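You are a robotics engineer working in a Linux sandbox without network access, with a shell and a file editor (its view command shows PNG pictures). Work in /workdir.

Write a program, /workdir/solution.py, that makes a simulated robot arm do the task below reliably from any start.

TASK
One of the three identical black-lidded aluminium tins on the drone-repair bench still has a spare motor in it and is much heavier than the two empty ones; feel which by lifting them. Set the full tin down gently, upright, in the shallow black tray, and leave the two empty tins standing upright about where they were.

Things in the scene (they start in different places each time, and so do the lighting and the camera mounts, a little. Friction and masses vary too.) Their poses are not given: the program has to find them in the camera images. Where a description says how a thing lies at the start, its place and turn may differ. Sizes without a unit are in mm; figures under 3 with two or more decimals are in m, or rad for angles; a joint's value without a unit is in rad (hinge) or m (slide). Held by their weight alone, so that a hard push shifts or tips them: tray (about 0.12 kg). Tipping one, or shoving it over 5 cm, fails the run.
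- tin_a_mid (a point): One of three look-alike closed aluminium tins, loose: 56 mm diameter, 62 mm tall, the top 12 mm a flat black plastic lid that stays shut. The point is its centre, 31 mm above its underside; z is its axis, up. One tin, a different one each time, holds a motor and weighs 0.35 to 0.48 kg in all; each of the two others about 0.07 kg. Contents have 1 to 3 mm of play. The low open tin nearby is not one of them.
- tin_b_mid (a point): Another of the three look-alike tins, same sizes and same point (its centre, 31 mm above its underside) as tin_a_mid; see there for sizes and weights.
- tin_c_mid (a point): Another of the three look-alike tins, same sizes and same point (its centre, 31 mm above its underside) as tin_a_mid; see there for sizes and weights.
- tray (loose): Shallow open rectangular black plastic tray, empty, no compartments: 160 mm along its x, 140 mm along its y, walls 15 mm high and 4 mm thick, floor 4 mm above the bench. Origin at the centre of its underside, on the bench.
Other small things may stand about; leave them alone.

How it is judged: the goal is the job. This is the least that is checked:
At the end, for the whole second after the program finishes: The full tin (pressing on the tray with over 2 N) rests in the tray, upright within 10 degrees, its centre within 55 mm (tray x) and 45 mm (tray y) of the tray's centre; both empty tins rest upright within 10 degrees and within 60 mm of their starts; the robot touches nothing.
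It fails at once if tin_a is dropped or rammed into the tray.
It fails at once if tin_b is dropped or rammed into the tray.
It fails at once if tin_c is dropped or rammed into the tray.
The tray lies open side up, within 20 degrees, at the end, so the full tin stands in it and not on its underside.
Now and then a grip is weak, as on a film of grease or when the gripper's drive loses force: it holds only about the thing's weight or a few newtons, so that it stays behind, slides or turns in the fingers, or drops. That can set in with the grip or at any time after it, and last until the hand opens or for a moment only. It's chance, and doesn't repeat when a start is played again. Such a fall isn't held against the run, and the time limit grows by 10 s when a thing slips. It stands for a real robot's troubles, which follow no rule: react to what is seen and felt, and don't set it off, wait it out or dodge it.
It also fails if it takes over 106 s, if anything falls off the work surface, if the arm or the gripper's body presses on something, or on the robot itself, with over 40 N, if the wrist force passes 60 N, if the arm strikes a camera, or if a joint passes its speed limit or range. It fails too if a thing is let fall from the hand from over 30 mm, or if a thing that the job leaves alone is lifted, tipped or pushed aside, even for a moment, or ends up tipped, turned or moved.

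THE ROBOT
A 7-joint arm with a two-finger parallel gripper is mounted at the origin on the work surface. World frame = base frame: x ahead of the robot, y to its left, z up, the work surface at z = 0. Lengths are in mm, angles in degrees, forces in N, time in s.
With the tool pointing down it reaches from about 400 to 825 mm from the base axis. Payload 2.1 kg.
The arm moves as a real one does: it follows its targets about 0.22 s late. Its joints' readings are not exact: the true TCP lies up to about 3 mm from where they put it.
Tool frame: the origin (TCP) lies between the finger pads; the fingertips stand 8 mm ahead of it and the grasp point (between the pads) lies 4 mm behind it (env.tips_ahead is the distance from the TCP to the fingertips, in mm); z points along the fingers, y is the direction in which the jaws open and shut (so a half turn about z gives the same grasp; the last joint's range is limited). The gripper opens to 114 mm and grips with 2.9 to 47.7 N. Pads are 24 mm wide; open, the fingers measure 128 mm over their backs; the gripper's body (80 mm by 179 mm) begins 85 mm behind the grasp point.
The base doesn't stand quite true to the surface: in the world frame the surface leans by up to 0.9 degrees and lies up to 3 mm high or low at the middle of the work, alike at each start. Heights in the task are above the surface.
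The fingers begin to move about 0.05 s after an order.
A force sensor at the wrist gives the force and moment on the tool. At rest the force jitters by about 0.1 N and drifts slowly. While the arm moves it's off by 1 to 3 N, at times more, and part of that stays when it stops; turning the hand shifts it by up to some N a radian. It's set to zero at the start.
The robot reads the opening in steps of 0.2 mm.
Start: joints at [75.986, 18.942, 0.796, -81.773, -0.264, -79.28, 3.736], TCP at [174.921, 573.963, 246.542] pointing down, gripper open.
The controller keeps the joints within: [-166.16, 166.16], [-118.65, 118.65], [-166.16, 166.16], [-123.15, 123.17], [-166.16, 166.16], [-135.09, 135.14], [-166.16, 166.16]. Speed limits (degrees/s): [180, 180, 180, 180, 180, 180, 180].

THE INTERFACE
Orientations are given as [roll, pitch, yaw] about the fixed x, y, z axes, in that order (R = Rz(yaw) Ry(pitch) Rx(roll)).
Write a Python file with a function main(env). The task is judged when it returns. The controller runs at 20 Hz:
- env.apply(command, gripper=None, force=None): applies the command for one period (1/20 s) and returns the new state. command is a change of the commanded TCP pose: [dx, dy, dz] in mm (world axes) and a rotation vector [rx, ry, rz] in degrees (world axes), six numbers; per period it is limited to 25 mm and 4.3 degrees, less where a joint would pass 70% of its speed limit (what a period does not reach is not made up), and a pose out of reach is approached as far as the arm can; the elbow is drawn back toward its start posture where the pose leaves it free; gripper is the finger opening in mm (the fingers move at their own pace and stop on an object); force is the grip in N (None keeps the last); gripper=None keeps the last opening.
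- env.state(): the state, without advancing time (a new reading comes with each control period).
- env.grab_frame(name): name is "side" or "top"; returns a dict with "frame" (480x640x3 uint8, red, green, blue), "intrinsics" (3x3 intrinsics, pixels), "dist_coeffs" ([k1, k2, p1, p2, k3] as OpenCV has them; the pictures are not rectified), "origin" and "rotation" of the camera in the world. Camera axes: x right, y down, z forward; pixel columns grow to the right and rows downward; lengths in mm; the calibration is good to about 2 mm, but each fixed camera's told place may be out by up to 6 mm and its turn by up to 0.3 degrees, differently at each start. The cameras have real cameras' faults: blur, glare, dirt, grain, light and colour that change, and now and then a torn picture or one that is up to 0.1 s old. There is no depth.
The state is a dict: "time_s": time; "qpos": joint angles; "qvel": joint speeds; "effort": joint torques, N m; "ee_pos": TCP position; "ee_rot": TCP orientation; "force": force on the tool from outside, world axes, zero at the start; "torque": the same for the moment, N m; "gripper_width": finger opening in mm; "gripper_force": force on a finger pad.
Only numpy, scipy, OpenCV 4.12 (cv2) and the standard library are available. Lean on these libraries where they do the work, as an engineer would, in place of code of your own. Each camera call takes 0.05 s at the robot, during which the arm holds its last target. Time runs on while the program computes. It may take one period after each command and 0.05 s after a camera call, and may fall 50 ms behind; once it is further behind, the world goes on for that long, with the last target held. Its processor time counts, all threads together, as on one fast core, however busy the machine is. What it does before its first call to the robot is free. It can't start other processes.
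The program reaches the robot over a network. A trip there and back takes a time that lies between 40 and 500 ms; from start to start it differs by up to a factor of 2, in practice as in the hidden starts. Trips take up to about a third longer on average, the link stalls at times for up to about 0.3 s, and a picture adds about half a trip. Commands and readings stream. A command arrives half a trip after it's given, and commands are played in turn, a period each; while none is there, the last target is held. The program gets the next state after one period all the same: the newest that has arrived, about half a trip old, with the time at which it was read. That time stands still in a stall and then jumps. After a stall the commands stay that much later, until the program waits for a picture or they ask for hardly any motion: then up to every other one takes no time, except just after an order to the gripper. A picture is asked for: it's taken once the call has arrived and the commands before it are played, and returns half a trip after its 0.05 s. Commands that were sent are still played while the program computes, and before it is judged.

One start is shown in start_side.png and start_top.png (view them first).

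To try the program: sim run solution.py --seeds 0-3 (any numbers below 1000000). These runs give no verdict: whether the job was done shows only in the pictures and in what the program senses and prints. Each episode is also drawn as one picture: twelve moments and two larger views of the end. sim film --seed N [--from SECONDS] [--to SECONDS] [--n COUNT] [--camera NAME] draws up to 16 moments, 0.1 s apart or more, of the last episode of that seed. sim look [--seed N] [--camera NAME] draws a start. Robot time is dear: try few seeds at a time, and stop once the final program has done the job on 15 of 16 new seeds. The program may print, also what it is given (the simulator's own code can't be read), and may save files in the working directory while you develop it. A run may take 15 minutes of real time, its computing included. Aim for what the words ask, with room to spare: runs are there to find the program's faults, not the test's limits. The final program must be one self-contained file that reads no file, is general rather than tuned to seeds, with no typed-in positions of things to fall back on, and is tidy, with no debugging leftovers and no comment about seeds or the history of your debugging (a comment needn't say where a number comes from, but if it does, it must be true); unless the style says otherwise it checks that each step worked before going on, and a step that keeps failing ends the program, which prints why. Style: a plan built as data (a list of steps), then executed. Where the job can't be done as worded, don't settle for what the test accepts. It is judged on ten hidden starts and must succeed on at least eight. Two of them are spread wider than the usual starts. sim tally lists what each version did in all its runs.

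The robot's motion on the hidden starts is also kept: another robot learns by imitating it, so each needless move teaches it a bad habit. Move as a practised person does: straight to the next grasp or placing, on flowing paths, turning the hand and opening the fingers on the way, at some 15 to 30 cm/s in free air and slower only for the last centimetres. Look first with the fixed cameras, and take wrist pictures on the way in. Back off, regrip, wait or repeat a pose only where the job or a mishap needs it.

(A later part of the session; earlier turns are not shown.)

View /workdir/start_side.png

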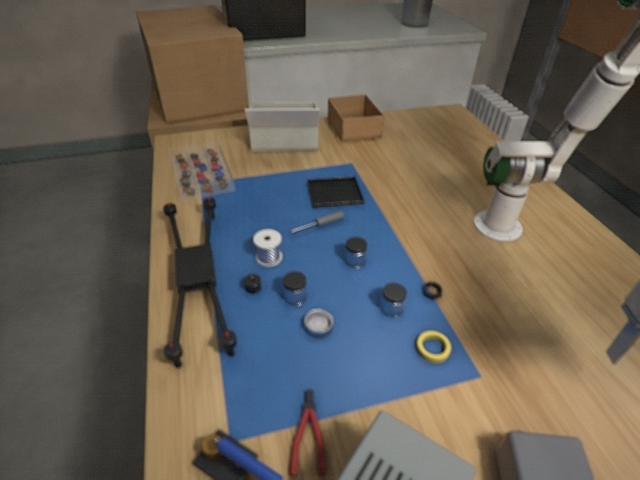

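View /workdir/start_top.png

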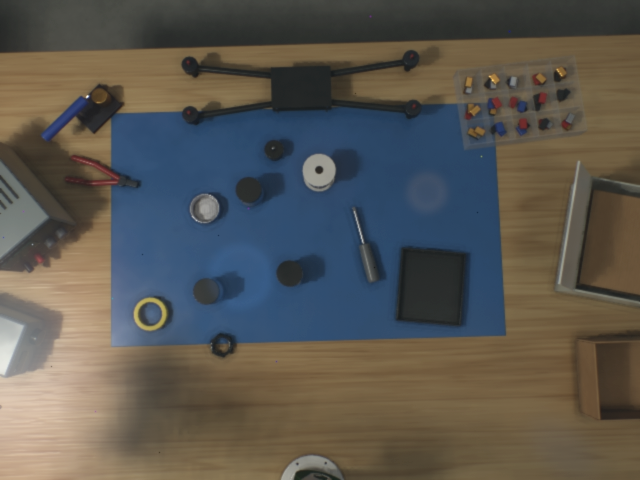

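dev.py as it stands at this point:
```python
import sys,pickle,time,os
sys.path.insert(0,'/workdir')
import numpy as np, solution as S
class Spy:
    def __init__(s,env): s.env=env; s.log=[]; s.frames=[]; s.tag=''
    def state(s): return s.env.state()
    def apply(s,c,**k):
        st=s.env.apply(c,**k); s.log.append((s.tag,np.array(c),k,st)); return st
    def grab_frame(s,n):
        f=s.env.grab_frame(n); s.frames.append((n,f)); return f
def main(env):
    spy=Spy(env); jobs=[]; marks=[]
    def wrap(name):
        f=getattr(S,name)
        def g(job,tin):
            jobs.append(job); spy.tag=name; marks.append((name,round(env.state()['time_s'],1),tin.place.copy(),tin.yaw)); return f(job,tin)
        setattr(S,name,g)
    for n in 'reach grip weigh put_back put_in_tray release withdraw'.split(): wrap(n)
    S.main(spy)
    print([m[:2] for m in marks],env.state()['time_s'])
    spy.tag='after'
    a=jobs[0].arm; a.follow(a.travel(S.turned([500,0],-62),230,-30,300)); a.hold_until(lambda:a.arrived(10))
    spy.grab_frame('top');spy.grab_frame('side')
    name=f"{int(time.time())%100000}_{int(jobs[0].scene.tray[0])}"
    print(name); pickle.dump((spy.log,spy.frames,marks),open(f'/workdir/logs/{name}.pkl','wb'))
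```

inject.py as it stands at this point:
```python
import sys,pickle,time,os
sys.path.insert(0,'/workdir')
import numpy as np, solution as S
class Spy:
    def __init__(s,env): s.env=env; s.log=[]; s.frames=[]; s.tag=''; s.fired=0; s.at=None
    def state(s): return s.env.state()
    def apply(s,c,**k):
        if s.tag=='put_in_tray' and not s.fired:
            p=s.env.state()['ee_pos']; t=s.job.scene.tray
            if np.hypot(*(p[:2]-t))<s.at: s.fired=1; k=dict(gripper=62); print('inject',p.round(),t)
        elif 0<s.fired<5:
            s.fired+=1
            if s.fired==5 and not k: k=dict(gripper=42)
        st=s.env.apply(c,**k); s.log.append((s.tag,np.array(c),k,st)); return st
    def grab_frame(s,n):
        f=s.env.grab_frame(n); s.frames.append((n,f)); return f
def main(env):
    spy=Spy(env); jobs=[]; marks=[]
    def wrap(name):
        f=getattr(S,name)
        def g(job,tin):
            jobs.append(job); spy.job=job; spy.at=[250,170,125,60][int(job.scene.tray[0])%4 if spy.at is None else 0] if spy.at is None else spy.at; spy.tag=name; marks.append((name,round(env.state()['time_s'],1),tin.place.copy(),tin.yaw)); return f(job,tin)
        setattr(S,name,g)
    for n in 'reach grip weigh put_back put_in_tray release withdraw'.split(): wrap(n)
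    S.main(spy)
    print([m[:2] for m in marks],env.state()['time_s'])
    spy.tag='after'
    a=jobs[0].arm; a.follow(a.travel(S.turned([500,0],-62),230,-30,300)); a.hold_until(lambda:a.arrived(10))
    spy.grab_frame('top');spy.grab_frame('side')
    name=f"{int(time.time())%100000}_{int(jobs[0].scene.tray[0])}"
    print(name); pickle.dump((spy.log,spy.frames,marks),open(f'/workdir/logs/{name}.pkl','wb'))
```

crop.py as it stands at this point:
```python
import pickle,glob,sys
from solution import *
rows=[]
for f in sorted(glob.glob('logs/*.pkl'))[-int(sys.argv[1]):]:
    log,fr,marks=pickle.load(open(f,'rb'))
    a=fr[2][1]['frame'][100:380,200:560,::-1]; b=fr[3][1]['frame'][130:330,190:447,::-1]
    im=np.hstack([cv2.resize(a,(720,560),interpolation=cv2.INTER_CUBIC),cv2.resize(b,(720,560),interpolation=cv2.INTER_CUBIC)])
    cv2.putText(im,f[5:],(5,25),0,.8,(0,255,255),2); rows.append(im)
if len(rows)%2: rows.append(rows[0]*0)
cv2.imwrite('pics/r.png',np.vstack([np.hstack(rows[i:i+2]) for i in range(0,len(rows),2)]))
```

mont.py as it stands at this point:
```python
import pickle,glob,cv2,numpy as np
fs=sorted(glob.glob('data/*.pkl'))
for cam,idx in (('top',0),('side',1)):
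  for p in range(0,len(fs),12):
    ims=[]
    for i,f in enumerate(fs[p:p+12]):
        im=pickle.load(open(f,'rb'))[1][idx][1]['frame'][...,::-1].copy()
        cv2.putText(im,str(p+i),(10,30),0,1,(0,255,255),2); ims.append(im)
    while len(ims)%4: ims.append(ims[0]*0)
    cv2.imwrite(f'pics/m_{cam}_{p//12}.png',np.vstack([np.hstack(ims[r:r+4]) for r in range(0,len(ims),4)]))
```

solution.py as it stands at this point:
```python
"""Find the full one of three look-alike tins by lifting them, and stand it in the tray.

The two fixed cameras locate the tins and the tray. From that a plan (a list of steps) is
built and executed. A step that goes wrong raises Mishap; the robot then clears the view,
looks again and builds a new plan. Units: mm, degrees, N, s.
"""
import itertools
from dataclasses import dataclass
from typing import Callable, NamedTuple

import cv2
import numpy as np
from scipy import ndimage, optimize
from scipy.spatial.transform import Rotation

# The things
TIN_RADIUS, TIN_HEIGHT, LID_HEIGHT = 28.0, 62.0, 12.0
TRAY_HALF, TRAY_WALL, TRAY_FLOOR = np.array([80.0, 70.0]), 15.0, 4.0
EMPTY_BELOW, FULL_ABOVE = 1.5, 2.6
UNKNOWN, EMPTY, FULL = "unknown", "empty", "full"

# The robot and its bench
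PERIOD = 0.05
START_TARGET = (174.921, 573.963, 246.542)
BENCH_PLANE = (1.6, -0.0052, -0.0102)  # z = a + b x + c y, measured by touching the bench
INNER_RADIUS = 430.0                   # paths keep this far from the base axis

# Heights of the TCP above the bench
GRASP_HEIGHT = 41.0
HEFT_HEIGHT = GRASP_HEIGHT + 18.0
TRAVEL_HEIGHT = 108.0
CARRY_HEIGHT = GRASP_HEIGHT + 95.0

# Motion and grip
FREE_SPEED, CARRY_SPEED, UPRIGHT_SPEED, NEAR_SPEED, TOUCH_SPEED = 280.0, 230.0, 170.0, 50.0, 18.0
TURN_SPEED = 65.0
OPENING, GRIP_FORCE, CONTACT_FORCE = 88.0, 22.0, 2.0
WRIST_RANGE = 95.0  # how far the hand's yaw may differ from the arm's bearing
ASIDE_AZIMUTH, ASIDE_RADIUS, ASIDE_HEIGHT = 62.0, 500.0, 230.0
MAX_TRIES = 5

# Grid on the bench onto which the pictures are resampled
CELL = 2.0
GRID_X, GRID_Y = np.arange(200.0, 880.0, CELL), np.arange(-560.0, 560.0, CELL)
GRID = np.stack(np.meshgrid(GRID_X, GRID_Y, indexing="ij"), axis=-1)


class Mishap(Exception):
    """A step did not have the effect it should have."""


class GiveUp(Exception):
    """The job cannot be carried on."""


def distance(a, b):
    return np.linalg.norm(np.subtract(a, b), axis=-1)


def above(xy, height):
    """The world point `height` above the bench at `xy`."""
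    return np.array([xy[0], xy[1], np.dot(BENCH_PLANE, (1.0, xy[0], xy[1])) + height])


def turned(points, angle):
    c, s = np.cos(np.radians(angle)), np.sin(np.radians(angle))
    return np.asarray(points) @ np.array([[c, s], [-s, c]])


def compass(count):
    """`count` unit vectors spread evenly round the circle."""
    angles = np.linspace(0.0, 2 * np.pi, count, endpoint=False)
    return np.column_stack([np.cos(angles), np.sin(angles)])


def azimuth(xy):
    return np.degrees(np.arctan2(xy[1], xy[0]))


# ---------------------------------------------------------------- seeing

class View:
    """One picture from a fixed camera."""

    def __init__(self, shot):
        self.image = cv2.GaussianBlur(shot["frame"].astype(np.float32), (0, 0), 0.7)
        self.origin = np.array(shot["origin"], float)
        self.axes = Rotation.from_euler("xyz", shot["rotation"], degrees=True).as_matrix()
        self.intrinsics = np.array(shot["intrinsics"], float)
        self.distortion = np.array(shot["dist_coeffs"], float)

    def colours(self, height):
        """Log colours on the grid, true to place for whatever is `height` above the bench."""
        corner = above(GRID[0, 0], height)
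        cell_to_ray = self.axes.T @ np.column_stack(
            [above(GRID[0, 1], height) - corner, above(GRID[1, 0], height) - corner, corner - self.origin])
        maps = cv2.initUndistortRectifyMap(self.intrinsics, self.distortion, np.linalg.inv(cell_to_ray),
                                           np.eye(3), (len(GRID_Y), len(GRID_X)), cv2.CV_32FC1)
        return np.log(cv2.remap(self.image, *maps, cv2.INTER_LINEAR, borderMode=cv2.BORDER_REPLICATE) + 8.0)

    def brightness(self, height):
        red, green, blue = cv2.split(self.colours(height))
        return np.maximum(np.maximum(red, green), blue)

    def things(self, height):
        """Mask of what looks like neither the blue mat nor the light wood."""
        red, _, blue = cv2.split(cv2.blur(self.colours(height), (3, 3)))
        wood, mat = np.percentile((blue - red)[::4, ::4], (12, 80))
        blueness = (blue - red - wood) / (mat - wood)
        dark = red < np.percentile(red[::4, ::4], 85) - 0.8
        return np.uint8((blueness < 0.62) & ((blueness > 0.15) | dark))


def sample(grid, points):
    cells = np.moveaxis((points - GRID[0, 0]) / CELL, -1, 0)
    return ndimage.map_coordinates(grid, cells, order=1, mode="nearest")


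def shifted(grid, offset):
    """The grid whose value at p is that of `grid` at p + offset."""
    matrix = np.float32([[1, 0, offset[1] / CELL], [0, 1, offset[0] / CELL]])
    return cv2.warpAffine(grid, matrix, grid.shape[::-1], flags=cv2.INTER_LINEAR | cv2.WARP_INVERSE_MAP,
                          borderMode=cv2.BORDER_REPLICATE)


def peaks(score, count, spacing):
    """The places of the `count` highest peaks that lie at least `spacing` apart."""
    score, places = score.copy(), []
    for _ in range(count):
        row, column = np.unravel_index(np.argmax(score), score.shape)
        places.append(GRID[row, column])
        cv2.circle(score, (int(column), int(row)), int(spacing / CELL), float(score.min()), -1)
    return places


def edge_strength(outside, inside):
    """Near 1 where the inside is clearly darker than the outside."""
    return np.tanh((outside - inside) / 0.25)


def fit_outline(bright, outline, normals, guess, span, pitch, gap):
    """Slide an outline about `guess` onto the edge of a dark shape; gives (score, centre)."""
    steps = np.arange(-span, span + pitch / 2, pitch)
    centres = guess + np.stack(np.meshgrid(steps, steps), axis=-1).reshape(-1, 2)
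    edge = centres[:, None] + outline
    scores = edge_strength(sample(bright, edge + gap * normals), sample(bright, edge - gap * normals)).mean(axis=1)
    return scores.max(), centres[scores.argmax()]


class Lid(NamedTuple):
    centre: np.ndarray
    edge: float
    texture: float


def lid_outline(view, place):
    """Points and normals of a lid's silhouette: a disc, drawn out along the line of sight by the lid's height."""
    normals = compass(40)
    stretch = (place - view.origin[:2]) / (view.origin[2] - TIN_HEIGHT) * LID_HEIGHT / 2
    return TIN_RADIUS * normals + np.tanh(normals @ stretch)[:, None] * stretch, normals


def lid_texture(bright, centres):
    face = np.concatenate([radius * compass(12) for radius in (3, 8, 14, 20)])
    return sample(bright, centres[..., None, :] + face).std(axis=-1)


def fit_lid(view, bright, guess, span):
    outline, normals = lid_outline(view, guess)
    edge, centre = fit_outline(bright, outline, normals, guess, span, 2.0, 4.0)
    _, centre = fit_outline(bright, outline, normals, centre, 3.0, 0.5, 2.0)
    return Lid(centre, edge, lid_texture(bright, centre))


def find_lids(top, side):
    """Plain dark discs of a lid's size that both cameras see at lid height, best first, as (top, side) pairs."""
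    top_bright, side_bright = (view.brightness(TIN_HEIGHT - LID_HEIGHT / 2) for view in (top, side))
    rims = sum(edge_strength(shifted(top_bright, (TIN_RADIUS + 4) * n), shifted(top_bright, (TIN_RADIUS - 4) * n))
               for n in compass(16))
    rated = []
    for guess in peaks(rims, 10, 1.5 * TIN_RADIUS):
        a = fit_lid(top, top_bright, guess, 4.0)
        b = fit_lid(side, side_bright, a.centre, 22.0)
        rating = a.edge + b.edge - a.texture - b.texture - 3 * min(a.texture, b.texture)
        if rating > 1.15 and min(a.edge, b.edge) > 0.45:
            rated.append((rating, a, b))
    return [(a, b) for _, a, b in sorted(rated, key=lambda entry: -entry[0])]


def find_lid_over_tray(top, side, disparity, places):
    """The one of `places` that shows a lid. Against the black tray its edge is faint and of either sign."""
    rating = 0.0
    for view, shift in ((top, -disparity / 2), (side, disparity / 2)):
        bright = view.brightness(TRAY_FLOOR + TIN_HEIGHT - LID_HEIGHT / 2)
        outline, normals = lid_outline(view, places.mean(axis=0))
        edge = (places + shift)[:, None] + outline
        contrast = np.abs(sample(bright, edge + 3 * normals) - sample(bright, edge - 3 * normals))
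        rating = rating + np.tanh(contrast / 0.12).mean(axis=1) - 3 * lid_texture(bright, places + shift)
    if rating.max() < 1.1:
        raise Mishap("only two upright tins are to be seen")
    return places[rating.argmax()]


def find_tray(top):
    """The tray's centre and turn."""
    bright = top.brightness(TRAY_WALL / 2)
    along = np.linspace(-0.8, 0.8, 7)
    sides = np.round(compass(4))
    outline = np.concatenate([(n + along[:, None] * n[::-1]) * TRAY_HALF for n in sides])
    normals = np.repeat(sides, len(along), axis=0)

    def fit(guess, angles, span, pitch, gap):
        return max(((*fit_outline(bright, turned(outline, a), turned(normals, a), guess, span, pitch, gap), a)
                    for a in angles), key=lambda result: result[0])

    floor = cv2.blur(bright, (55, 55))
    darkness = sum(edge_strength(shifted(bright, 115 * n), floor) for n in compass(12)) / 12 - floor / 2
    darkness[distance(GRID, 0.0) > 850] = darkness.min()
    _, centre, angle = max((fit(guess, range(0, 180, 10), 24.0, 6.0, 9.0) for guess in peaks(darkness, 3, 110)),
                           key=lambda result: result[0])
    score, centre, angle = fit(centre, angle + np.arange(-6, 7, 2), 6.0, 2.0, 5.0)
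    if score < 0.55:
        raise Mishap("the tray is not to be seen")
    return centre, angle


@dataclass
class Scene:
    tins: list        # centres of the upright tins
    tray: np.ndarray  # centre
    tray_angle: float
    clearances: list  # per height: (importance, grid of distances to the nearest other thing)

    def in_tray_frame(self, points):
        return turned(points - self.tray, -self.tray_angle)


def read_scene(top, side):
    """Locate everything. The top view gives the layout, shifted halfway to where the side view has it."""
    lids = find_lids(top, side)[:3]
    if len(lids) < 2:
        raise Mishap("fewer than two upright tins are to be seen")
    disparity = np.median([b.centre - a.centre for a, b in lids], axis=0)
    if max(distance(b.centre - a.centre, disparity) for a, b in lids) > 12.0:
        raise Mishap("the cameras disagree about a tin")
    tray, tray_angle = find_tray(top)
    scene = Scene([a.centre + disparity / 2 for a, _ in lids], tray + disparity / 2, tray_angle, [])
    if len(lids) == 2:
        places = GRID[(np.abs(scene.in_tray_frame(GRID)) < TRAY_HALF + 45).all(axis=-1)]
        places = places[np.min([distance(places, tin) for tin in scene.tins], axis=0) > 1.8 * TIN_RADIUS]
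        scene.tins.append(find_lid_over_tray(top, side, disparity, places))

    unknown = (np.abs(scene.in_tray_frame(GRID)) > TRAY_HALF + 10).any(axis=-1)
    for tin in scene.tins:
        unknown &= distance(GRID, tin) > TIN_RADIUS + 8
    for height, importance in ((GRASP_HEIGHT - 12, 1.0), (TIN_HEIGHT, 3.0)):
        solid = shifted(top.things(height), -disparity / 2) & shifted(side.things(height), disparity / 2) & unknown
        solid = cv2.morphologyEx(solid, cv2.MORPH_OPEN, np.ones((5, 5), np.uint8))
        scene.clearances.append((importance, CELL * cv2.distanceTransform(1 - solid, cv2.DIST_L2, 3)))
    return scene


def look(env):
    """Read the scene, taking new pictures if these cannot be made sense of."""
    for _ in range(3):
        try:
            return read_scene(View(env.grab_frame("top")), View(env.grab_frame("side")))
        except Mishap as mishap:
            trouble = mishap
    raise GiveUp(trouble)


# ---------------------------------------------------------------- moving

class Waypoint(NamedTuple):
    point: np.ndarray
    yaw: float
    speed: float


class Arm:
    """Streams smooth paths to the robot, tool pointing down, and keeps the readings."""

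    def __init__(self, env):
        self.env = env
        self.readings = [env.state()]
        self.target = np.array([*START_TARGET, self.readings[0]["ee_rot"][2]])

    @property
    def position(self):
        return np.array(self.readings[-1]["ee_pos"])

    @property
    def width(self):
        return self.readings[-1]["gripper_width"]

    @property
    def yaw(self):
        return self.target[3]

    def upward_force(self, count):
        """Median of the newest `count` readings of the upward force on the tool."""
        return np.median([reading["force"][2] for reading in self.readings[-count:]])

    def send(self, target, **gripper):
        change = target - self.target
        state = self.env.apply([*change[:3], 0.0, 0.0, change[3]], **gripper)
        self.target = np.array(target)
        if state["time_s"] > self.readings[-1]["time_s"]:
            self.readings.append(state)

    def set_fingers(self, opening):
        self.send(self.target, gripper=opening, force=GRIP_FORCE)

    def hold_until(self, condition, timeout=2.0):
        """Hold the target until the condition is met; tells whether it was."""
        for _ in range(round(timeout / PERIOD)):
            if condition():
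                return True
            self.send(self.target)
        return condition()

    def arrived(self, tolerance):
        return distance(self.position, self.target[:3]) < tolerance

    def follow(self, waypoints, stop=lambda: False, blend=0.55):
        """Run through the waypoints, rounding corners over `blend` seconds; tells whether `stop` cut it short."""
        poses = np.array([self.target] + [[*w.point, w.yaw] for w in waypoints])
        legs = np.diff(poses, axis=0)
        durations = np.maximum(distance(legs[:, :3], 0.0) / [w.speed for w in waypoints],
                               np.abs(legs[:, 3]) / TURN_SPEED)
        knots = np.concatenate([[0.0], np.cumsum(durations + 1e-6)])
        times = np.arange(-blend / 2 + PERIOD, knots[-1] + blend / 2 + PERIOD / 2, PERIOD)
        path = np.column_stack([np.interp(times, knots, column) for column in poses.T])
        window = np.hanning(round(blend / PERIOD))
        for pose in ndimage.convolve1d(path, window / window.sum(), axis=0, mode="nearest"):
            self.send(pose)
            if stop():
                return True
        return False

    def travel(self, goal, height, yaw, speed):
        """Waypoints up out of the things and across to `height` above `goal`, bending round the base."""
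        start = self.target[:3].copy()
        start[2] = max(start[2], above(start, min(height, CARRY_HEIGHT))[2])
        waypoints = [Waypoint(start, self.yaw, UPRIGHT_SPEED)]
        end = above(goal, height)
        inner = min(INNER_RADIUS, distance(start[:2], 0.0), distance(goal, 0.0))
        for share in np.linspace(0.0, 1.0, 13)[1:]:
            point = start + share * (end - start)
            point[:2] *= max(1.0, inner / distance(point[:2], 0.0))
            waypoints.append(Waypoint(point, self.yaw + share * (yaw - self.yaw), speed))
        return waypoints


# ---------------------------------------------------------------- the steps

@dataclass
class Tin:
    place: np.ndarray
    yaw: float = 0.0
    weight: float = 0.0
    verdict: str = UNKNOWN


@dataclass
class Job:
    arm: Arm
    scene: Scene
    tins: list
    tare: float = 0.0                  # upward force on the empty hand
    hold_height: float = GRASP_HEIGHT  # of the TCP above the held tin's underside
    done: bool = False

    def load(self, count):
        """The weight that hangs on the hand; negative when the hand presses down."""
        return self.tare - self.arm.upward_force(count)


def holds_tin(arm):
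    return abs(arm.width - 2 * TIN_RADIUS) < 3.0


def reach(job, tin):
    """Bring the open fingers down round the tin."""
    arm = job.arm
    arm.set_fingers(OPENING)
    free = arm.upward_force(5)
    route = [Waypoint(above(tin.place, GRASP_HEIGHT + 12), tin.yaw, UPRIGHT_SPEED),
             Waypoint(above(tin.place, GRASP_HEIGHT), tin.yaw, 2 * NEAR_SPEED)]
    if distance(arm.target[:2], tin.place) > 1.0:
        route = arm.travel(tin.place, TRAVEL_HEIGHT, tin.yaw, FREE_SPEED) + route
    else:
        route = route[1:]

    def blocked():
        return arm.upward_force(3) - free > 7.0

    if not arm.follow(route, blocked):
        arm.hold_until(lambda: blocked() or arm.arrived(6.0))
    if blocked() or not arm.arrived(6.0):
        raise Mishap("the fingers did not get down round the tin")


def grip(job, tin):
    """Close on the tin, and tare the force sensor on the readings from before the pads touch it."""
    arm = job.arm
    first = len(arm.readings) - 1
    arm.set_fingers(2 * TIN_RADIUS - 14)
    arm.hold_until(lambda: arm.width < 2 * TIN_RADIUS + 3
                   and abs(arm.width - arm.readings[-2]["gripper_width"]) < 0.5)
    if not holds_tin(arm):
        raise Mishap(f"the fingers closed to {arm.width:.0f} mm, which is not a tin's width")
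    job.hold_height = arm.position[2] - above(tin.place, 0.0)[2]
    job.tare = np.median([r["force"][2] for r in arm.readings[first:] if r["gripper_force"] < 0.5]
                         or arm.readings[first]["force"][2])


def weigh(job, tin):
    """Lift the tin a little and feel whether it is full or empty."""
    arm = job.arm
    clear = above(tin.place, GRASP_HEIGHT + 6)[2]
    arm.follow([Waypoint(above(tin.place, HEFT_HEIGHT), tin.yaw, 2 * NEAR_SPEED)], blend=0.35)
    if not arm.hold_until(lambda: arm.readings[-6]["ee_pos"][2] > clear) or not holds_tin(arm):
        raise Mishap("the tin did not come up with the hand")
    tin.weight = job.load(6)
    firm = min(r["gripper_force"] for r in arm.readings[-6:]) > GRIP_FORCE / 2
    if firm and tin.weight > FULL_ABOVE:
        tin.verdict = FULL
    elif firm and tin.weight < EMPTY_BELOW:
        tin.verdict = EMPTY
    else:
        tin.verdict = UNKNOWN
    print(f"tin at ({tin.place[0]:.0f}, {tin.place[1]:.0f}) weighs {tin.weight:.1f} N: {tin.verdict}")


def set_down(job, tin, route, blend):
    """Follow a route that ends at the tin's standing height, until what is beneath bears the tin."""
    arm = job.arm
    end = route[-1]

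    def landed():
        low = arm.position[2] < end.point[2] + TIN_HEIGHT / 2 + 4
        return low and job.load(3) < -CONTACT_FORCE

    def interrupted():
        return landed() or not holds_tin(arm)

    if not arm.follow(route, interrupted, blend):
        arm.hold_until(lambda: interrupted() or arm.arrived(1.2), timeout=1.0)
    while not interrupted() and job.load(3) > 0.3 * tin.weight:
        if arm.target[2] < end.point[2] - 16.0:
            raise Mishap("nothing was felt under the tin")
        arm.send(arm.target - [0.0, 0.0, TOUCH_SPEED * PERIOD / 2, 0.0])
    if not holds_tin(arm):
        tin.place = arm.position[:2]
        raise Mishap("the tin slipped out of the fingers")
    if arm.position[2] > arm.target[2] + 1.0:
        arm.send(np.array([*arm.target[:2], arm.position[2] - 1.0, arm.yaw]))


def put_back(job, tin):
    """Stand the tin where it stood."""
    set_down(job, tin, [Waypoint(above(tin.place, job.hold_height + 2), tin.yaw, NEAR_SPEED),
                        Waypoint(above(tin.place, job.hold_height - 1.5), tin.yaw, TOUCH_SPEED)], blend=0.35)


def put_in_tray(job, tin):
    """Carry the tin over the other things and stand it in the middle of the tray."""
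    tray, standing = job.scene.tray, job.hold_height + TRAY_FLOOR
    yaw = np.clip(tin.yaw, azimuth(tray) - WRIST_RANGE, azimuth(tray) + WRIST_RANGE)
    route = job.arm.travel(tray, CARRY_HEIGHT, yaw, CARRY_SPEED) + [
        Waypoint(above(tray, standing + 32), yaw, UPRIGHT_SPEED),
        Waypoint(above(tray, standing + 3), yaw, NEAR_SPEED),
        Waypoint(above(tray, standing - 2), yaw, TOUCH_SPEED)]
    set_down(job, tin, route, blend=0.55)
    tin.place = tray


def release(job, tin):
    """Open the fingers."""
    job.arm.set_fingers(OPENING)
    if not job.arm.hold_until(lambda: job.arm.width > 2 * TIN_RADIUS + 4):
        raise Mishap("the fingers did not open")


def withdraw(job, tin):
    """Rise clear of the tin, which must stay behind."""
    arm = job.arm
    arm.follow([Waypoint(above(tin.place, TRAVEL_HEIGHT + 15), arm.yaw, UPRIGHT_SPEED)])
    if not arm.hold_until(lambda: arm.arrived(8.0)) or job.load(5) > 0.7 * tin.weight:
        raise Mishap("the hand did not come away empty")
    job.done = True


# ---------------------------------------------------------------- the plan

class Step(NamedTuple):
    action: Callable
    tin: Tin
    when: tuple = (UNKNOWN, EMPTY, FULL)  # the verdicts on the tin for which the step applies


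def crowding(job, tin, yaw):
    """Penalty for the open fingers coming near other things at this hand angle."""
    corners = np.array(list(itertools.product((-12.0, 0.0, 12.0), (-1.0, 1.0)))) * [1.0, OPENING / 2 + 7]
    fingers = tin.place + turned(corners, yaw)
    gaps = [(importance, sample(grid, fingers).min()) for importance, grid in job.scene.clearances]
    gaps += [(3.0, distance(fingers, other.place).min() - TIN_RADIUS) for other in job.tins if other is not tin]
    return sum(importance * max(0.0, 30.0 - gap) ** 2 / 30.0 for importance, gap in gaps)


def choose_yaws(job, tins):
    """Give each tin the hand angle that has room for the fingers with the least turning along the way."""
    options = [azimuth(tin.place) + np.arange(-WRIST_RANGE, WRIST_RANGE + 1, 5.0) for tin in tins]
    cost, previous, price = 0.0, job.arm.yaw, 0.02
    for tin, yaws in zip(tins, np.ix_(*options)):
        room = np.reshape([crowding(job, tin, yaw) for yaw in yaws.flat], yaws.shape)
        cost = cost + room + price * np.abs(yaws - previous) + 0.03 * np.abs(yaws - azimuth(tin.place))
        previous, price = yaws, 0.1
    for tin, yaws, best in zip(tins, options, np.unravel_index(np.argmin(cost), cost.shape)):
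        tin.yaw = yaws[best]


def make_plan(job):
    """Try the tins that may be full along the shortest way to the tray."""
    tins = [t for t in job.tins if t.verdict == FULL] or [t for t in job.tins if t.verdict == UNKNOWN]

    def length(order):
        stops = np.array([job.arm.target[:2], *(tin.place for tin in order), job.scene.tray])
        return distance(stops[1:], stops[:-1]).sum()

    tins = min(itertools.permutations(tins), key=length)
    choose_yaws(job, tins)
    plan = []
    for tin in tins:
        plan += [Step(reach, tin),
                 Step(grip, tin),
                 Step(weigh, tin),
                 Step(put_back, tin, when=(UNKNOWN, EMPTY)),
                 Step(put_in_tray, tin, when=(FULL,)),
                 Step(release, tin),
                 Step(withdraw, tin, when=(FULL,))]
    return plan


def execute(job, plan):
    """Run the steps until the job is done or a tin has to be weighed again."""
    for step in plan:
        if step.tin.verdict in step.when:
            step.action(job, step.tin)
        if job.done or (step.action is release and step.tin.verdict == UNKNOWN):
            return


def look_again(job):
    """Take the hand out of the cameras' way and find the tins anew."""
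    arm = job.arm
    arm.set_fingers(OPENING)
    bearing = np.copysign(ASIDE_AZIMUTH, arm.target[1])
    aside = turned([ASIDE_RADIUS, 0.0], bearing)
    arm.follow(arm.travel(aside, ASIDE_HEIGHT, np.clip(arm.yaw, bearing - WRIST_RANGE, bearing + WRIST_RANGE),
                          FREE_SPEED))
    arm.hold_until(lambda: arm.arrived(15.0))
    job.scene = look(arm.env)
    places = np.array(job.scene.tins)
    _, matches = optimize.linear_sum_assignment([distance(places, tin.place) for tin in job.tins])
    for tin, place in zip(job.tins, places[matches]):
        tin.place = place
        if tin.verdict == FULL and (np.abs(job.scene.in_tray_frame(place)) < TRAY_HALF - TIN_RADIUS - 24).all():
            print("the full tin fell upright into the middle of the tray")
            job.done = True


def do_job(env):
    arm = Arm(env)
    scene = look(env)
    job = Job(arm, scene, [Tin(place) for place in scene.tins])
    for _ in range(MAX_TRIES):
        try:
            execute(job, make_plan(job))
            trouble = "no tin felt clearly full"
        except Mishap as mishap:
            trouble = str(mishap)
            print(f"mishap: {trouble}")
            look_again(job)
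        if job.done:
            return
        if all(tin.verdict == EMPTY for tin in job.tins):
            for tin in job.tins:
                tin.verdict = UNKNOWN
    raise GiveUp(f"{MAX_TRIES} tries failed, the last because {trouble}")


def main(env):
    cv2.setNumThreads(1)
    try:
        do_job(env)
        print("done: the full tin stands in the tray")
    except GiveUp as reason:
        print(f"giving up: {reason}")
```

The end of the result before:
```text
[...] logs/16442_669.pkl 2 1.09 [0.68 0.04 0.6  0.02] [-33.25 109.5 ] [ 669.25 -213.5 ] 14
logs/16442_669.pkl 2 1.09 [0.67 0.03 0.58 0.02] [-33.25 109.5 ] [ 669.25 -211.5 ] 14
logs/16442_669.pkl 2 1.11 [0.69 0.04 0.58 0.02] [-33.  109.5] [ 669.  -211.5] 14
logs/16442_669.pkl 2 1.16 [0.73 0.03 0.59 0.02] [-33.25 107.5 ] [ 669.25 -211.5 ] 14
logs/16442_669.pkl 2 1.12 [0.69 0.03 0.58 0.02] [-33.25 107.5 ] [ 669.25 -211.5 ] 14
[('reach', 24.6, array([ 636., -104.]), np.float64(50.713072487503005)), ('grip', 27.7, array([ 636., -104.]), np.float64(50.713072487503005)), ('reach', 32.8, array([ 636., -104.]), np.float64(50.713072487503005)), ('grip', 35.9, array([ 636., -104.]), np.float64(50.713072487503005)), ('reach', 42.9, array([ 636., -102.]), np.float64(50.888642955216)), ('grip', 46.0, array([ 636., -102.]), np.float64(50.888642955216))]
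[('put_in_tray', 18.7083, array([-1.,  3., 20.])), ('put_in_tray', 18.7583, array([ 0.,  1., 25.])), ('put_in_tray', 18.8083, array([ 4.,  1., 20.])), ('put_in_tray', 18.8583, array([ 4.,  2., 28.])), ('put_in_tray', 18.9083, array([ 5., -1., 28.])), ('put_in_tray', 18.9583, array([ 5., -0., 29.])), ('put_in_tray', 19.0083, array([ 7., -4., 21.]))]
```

```bash
cd /workdir; python - <<'E'
import pickle,numpy as np
np.set_printoptions(precision=1,suppress=True,linewidth=200)
log,fr,marks=pickle.load(open('/workdir/logs/16215_507.pkl','rb'))
for t,c,k,s in log:
    if 17.9<s['time_s']<19.4: print(round(s['time_s'],2),c[:3]*20,k,s['ee_pos'],s['force'],round(s['gripper_width'],1),round(s['gripper_force'],1))
E
sim film --seed 7 --from 18.0 --to 19.2 --n 12 --camera side
```

```text
17.91 [ -16.3 -154.2  -53.8] {} [ 519.3 -128.5  138.8] [ 0.2  0.4 -3.3] 55.1 22.0
17.96 [ -11.7 -110.2  -86.9] {} [ 517.9 -140.4  138.9] [ 1.5 -0.6 -3.5] 55.1 22.0
18.01 [  -7.1  -67.  -119.4] {} [ 516.5 -152.2  139.1] [ 0.8 -1.2 -2.5] 55.1 22.0
18.06 [  -3.4  -32.4 -145.5] {} [ 515.2 -163.4  139.3] [ 0.6 -0.6 -3.3] 55.1 22.0
18.11 [  -1.1  -10.8 -160.4] {} [ 514.  -174.6  139.4] [-0.1 -0.3 -4. ] 55.1 22.0
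18.16 [  -0.2   -1.8 -161.1] {} [ 512.8 -185.8  139.3] [-0.2 -0.3 -3.7] 55.1 22.0
18.21 [   0.     0.  -149.5] {'gripper': 62} [ 511.7 -196.7  138.8] [ 0.8 -1.2 -2.9] 55.1 22.0
18.26 [   0.    0. -130.] {} [ 510.7 -206.6  137.6] [ 0.8 -0.9 -3.2] 55.1 22.0
18.31 [   0.     0.  -106.9] {} [ 510.  -215.4  135.4] [-0.4 -2.  -3.1] 55.1 22.0
18.36 [  0.    0.  -84.3] {} [ 509.7 -222.5  132. ] [-0.6 -1.3 -3.1] 55.1 22.0
18.41 [  0.    0.  -66.4] {'gripper': 42} [ 508.9 -227.3  127.3] [ 0.2 -0.6 -3.2] 55.1 22.0
18.46 [  0.    0.  -55.3] {} [ 508.4 -231.1  122.2] [-0.8 -0.9 -2.7] 55.3 11.2
18.51 [  0.    0.  -50.8] {} [ 508.8 -233.9  116. ] [ 0.1 -1.   1. ] 58.6 0.0
18.56 [  0.   0. -50.] {} [ 510.  -235.4  109. ] [-0.7 -0.8  0.4] 60.8 0.0
18.61 [0. 0. 0.] {'gripper': 88.0, 'force': 22.0} [ 510.4 -236.   101.6] [ 0.9 -0.9 -0.3] 61.6 0.0
18.66 [-0.  0.  0.] {} [ 509.5 -238.2   95. ] [ 1.5 -2.3 -0.7] 61.6 0.0
18.71 [0.  0.  1.6] {} [ 510.  -237.6   89.7] [-0.7  2.7 19.8] 58.3 9.2
18.76 [0.  0.  9.1] {} [ 513.7 -239.4   88.2] [ 0.2  1.2 25.4] 52.6 10.8
18.81 [ 0.   0.  26.1] {} [ 519.6 -239.1   87.8] [ 3.8  1.3 20.2] 46.6 7.6
18.86 [ 0.   0.  52.6] {} [ 523.1 -239.9   86.8] [ 4.5  1.8 28.3] 44.1 11.1
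18.91 [ 0.  0. 85.] {} [ 526.1 -241.4   85.9] [ 5.  -0.7 27.7] 47.6 11.2
18.96 [  0.    0.  117.4] {} [ 527.4 -242.5   84.7] [ 5.1 -0.4 29. ] 53.3 12.2
19.01 [  0.    0.  143.9] {} [ 528.4 -243.8   83.8] [ 7.4 -3.7 21. ] 59.6 8.7
19.06 [  0.    0.  160.9] {} [ 523.1 -241.2   78.8] [ 5.1 -2.4  5.5] 66.3 1.3
19.11 [  0.    0.  168.4] {} [ 509.5 -233.4   69.8] [-2.5  4.8 -0.7] 73.0 0.0
19.16 [ -3.6  -2.7 168.4] {} [ 507. -234.   67.] [ 0.7 -0.5 -0.7] 79.7 0.0
19.21 [-17.2 -13.  162.5] {} [ 507.1 -234.2   67. ] [ 0.3 -0.3 -0.1] 85.0 0.0
19.26 [-43.8 -33.2 151. ] {} [ 507.4 -234.5   66.9] [ 0.1 -0.6 -0.4] 87.0 0.0
19.31 [-81.3 -61.7 134.7] {} [ 505.9 -234.    68.6] [-0.2 -0.9 -0.8] 87.7 0.0
19.36 [-123.8  -93.9  116.3] {} [ 503.6 -233.2   72.5] [-0.1 -0.3 -0.7] 87.8 0.0
picture: /workdir/pics/part_0_7.png
```

```bash
cd /workdir; python - <<'E'
s=open('solution.py').read()
def rep(a,b):
    global s
    assert s.count(a)==1,a
    s=s.replace(a,b)
rep('''        rating = rating + np.tanh(contrast / 0.12).mean(axis=1) - 3 * lid_texture(bright, places + shift)
''','''        face = sample(bright, places + shift)
        too_light = np.maximum(0.0, face - np.percentile(face, 10) - 0.4)
        rating = rating + np.tanh(contrast / 0.12).mean(axis=1) - 3 * lid_texture(bright, places + shift) - too_light
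''') if False else None
rep('''    rating = 0.0
    for view, shift''','''    face = sample(top.brightness(TIN_HEIGHT), places)
    rating = -np.maximum(0.0, face - np.percentile(face, 15) - 0.3)
    for view, shift''')
rep('''        rating = rating + np.tanh(''','''        rating += np.tanh(''')
rep("CARRY_HEIGHT = GRASP_HEIGHT + 95.0","LOW_CARRY, HIGH_CARRY = GRASP_HEIGHT + 55.0, GRASP_HEIGHT + 95.0")
rep("170.0, 50.0, 18.0","170.0, 45.0, 18.0")
rep("88.0, 22.0, 2.0","88.0, 20.0, 2.0")
a=s.index("    def travel(self"); b=s.index("# ---------------------------------------------------------------- the steps")
s=s[:a]+'''    def stop_sinking(self):
        """Take back the part of a descent that the lagging arm has not yet made."""
        level = self.position[2] - 1.0
        while self.target[2] < level - 0.1:
            self.send(self.target + [0.0, 0.0, min(level - self.target[2], 15.0), 0.0])

    def track(self, goal):
        """Places on the way from here to `goal`: a straight line, bent outward where it nears the base."""
        places = np.linspace(self.target[:2], goal, 25)
        radii = distance(places, 0.0)
        return places * np.maximum(1.0, min(INNER_RADIUS, radii[0], radii[-1]) / radii)[:, None]

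    def travel(self, track, heights, yaw, speed):
        """Waypoints straight up to the first of `heights`, then along the track, turning the hand to `yaw`."""
        yaws = np.linspace(self.yaw, yaw, len(track))
        speeds = [UPRIGHT_SPEED] + [speed] * (len(track) - 1)
        return [Waypoint(above(place, height), *rest) for place, height, *rest in zip(track, heights, yaws, speeds)]

    def glide(self, goal, height, yaw, clear=TRAVEL_HEIGHT):
        """Waypoints that take the empty hand up to at least `clear` and on to `height` above `goal`."""
        track = self.track(goal)
        start = max(clear, self.target[2] - above(track[0], 0.0)[2])
        return self.travel(track, np.linspace(start, height, len(track)), yaw, FREE_SPEED)


'''+s[b:]
rep('''    route = [Waypoint(above(tin.place, GRASP_HEIGHT + 12), tin.yaw, UPRIGHT_SPEED),
             Waypoint(above(tin.place, GRASP_HEIGHT), tin.yaw, 2 * NEAR_SPEED)]
    if distance(arm.target[:2], tin.place) > 1.0:
        route = arm.travel(tin.place, TRAVEL_HEIGHT, tin.yaw, FREE_SPEED) + route
    else:
        route = route[1:]
''','''    route = []
    if distance(arm.target[:2], tin.place) > 1.0:
        route += arm.glide(tin.place, TRAVEL_HEIGHT, tin.yaw)
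        route += [Waypoint(above(tin.place, GRASP_HEIGHT + 12), tin.yaw, UPRIGHT_SPEED)]
    route += [Waypoint(above(tin.place, GRASP_HEIGHT), tin.yaw, 2 * NEAR_SPEED)]
''')
rep('''    if blocked() or not arm.arrived(6.0):
''','''    if blocked() or not arm.arrived(6.0):
        arm.stop_sinking()
''')
rep('''    tin.weight = job.load(6)
''','''    arm.hold_until(lambda: not EMPTY_BELOW - 0.2 < job.load(6) < FULL_ABOVE + 0.3, timeout=0.5)
    tin.weight = job.load(6)
''')
rep("1.5, 2.6","1.5, 2.5")
rep('''    if not holds_tin(arm):
        tin.place = arm.position[:2]
        raise Mishap("the tin slipped out of the fingers")
    if arm.position[2] > arm.target[2] + 1.0:
        arm.send(np.array([*arm.target[:2], arm.position[2] - 1.0, arm.yaw]))
''','''    held = holds_tin(arm)
    arm.stop_sinking()
    if not held:
        tin.place = arm.position[:2]
        raise Mishap("the tin slipped out of the fingers")
''')
rep('''def put_in_tray(job, tin):''','''def carry_heights(job, tin, track):
    """High until the last tall thing beside the track is passed, and low from there, so that a fall is short."""
    gaps = sample(job.scene.tall_gaps, track)
    for other in job.tins:
        if other is not tin:
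            gaps = np.minimum(gaps, distance(track, other.place) - TIN_RADIUS)
    crowded = np.flatnonzero(gaps < 2 * TIN_RADIUS)
    if not crowded.size:
        return np.full(len(track), LOW_CARRY)
    return np.interp(np.arange(len(track)), [crowded[-1] + 1, len(track) + 1e-6], [HIGH_CARRY, LOW_CARRY])


def put_in_tray(job, tin):''')
rep("[crowded[-1] + 1, len(track) + 1e-6]","[crowded[-1], len(track)]")
rep('''    route = job.arm.travel(tray, CARRY_HEIGHT, yaw, CARRY_SPEED) + [''','''    track = job.arm.track(tray)
    route = job.arm.travel(track, carry_heights(job, tin, track), yaw, CARRY_SPEED) + [''')
rep('''    arm.follow(arm.travel(aside, ASIDE_HEIGHT, np.clip(arm.yaw, bearing - WRIST_RANGE, bearing + WRIST_RANGE),
                          FREE_SPEED))
''','''    arm.follow(arm.glide(aside, ASIDE_HEIGHT, within_wrist_range(arm.yaw, aside), clear=HIGH_CARRY))
''')
rep('''    bearing = np.copysign(ASIDE_AZIMUTH, arm.target[1])
    aside = turned([ASIDE_RADIUS, 0.0], bearing)
''','''    aside = turned([ASIDE_RADIUS, 0.0], np.copysign(ASIDE_AZIMUTH, arm.target[1]))
''')
rep("np.clip(tin.yaw, azimuth(tray) - WRIST_RANGE, azimuth(tray) + WRIST_RANGE)","within_wrist_range(tin.yaw, tray)")
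rep('''    return np.degrees(np.arctan2(xy[1], xy[0]))
''','''    return np.degrees(np.arctan2(xy[1], xy[0]))


def within_wrist_range(yaw, xy):
    return np.clip(yaw, azimuth(xy) - WRIST_RANGE, azimuth(xy) + WRIST_RANGE)
''')
# scene
a=s.index("@dataclass\nclass Scene"); b=s.index("def look(env)")
s=s[:a]+'''class Tray(NamedTuple):
    centre: np.ndarray
    angle: float

    def covers(self, places, margin):
        """Whether the places lie within the tray's outline, grown by `margin`."""
        return (np.abs(turned(places - self.centre, -self.angle)) < TRAY_HALF + margin).all(axis=-1)


class Scene(NamedTuple):
    tins: list             # centres of the upright tins
    tray: Tray
    low_gaps: np.ndarray   # grid of distances to other things that may reach the fingertips
    tall_gaps: np.ndarray  # the same for things as tall as a tin


def read_scene(top, side):
    """Locate everything. The top view gives the layout, shifted halfway to where the side view has it."""
    lids = find_lids(top, side)[:3]
    if len(lids) < 2:
        raise Mishap("fewer than two upright tins are to be seen")
    disparity = np.median([b.centre - a.centre for a, b in lids], axis=0)
    if max(distance(b.centre - a.centre, disparity) for a, b in lids) > 12.0:
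        raise Mishap("the cameras disagree about a tin")
    tins = [a.centre + disparity / 2 for a, _ in lids]
    centre, angle = find_tray(top)
    tray = Tray(centre + disparity / 2, angle)

    def clear_of_tins(radius):
        return np.all([distance(GRID, tin) > radius for tin in tins], axis=0)

    if len(tins) == 2:
        places = GRID[tray.covers(GRID, 45.0) & clear_of_tins(1.8 * TIN_RADIUS)]
        tins.append(find_lid_over_tray(top, side, disparity, places))
    elsewhere = ~tray.covers(GRID, 10.0) & clear_of_tins(TIN_RADIUS + 8)

    def gaps(height):
        solid = shifted(top.things(height), -disparity / 2) & shifted(side.things(height), disparity / 2) & elsewhere
        solid = cv2.morphologyEx(solid, cv2.MORPH_OPEN, np.ones((5, 5), np.uint8))
        return CELL * cv2.distanceTransform(1 - solid, cv2.DIST_L2, 3)

    return Scene(tins, tray, gaps(GRASP_HEIGHT - 12), gaps(TIN_HEIGHT))


'''+s[b:]
rep('''    gaps = sample(job.scene.tall_gaps, track)
    for other in job.tins:
        if other is not tin:
            gaps = np.minimum(gaps, distance(track, other.place) - TIN_RADIUS)
    crowded = np.flatnonzero(gaps < 2 * TIN_RADIUS)
''','''    crowded = np.flatnonzero(job.tall_gaps(track, tin) < 2 * TIN_RADIUS)
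''')
rep('''        return self.tare - self.arm.upward_force(count)
''','''        return self.tare - self.arm.upward_force(count)

    def tall_gaps(self, places, own):
        """Distances from the places to the nearest tall thing or tin other than `own`."""
        tins = [distance(places, tin.place) - TIN_RADIUS for tin in self.tins if tin is not own]
        return np.min([sample(self.scene.tall_gaps, places), *tins], axis=0)
''')
rep('''    gaps = [(importance, sample(grid, fingers).min()) for importance, grid in job.scene.clearances]
    gaps += [(3.0, distance(fingers, other.place).min() - TIN_RADIUS) for other in job.tins if other is not tin]
    return sum(importance * max(0.0, 30.0 - gap) ** 2 / 30.0 for importance, gap in gaps)
''','''    gaps = np.array([sample(job.scene.low_gaps, fingers).min(), job.tall_gaps(fingers, tin).min()])
    return np.maximum(0.0, 30.0 - gaps) ** 2 @ [0.03, 0.1]
''')
rep("job.scene.tray, job.hold_height","job.scene.tray.centre, job.hold_height")
rep("job.scene.tray])","job.scene.tray.centre])")
rep("(np.abs(job.scene.in_tray_frame(place)) < TRAY_HALF - TIN_RADIUS - 24).all()","job.scene.tray.covers(place, -TIN_RADIUS - 24)")
open('solution.py','w').write(s)
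for f in('dev.py','inject.py'):
    d=open(f).read()
    d=d.replace("a.travel(S.turned([500,0],-62),230,-30,300)","a.glide(S.turned([500,0],-62),230,-30)").replace("scene.tray[0]","scene.tray.centre[0]")
    if f=='inject.py':
        d=d.replace("t=s.job.scene.tray\n","t=s.job.scene.tray.centre; s.n=getattr(s,'n',0)+1\n").replace("np.hypot(*(p[:2]-t))<s.at","s.n>s.at")
        d=d.replace("[250,170,125,60][int(job.scene.tray.centre[0])%4 if spy.at is None else 0]","int(np.random.default_rng(int(job.scene.tray.centre[0])).uniform(8,52))")
        d=d.replace("k=dict(gripper=62)","k=dict(gripper=58)").replace("s.fired<5","s.fired<6").replace("s.fired==5","s.fired==6").replace("print('inject',","print('inject',s.at,")
    open(f,'w').write(d)
E
cat > t4.py <<'E'
import pickle,glob
from solution import *
for f in sorted(glob.glob('logs/*.pkl')):
    fr=pickle.load(open(f,'rb'))[1]
    try: sc=read_scene(View(fr[-2][1]),View(fr[-1][1])); print(f,sc.tins[2]-sc.tray.centre)
    except Mishap as m: print(f,m)
class E:
    def state(s): return dict(ee_rot=[180,0,73])
ims=[]
for f in sorted(glob.glob('data/*.pkl')):
    fr=pickle.load(open(f,'rb'))[1]; top=View(fr[0][1]); sc=read_scene(top,View(fr[1][1]))
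    job=Job(Arm(E()),sc,[Tin(p) for p in sc.tins]); plan=make_plan(job)
    im=np.clip(np.exp(top.colours(55))-8,0,255).astype('u1')[...,::-1].copy()
    im[sc.low_gaps==0]=(0,255,255); im[sc.tall_gaps==0]=(0,0,255)
    px=lambda p:tuple(int(v) for v in ((p-GRID[0,0])/CELL)[::-1])
    for st in plan[::7]:
        t=st.tin
        for k in(-1,1): cv2.line(im,px(t.place+turned([-12,k*48],t.yaw)),px(t.place+turned([12,k*48],t.yaw)),(0,255,0),3)
        job.arm.target[:2]=t.place; tr=job.arm.track(sc.tray.centre)
        for p,h in zip(tr,carry_heights(job,t,tr)): cv2.circle(im,px(p),1,(255,255,255) if h<LOW_CARRY+.1 else (255,0,255) if h>HIGH_CARRY-.1 else (0,160,255),-1)
    print([round(st.tin.yaw) for st in plan[::7]],end=' ')
    ims.append(im[::-1,::-1][20:,60:-40])
cv2.imwrite('pics/r.png',np.vstack([np.hstack(ims[r:r+4]) for r in range(0,28,4)]))
E
python t4.py
```

View /workdir/pics/r.png

```text
logs/15899_434.pkl [-0.375  5.625]
logs/15901_613.pkl [0.5  0.75]
logs/15902_469.pkl [-1.     9.125]
logs/15910_497.pkl [ 2.75  -2.625]
logs/16183_577.pkl only two upright tins are to be seen
logs/16199_622.pkl only two upright tins are to be seen
logs/16215_507.pkl only two upright tins are to be seen
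logs/16215_558.pkl only two upright tins are to be seen
logs/16294_497.pkl only two upright tins are to be seen
logs/16442_669.pkl only two upright tins are to be seen
[19, 16, 15] [25, 23, 23] [16, 17, 15] [32, 34, 33] [10, 7, 9] [5, 4, 1] [26, 24, 24] [23, 21, 19] [-13, -13, -13] [18, 18, 17] [-10, -8, -8] [7, 5, 7] [35, 33, 31] [13, 10, 12] [11, 8, 9] [9, 7, 7] [11, 9, 7] [15, 14, 16] [11, 9, 6] [20, 21, 19] [54, 53, 54] [59, 57, 57] [17, 16, 29] [6, 3, 0] [16, 13, 14] [5, 4, 4] [3, 6, 7] [-34, -35, -36]
```

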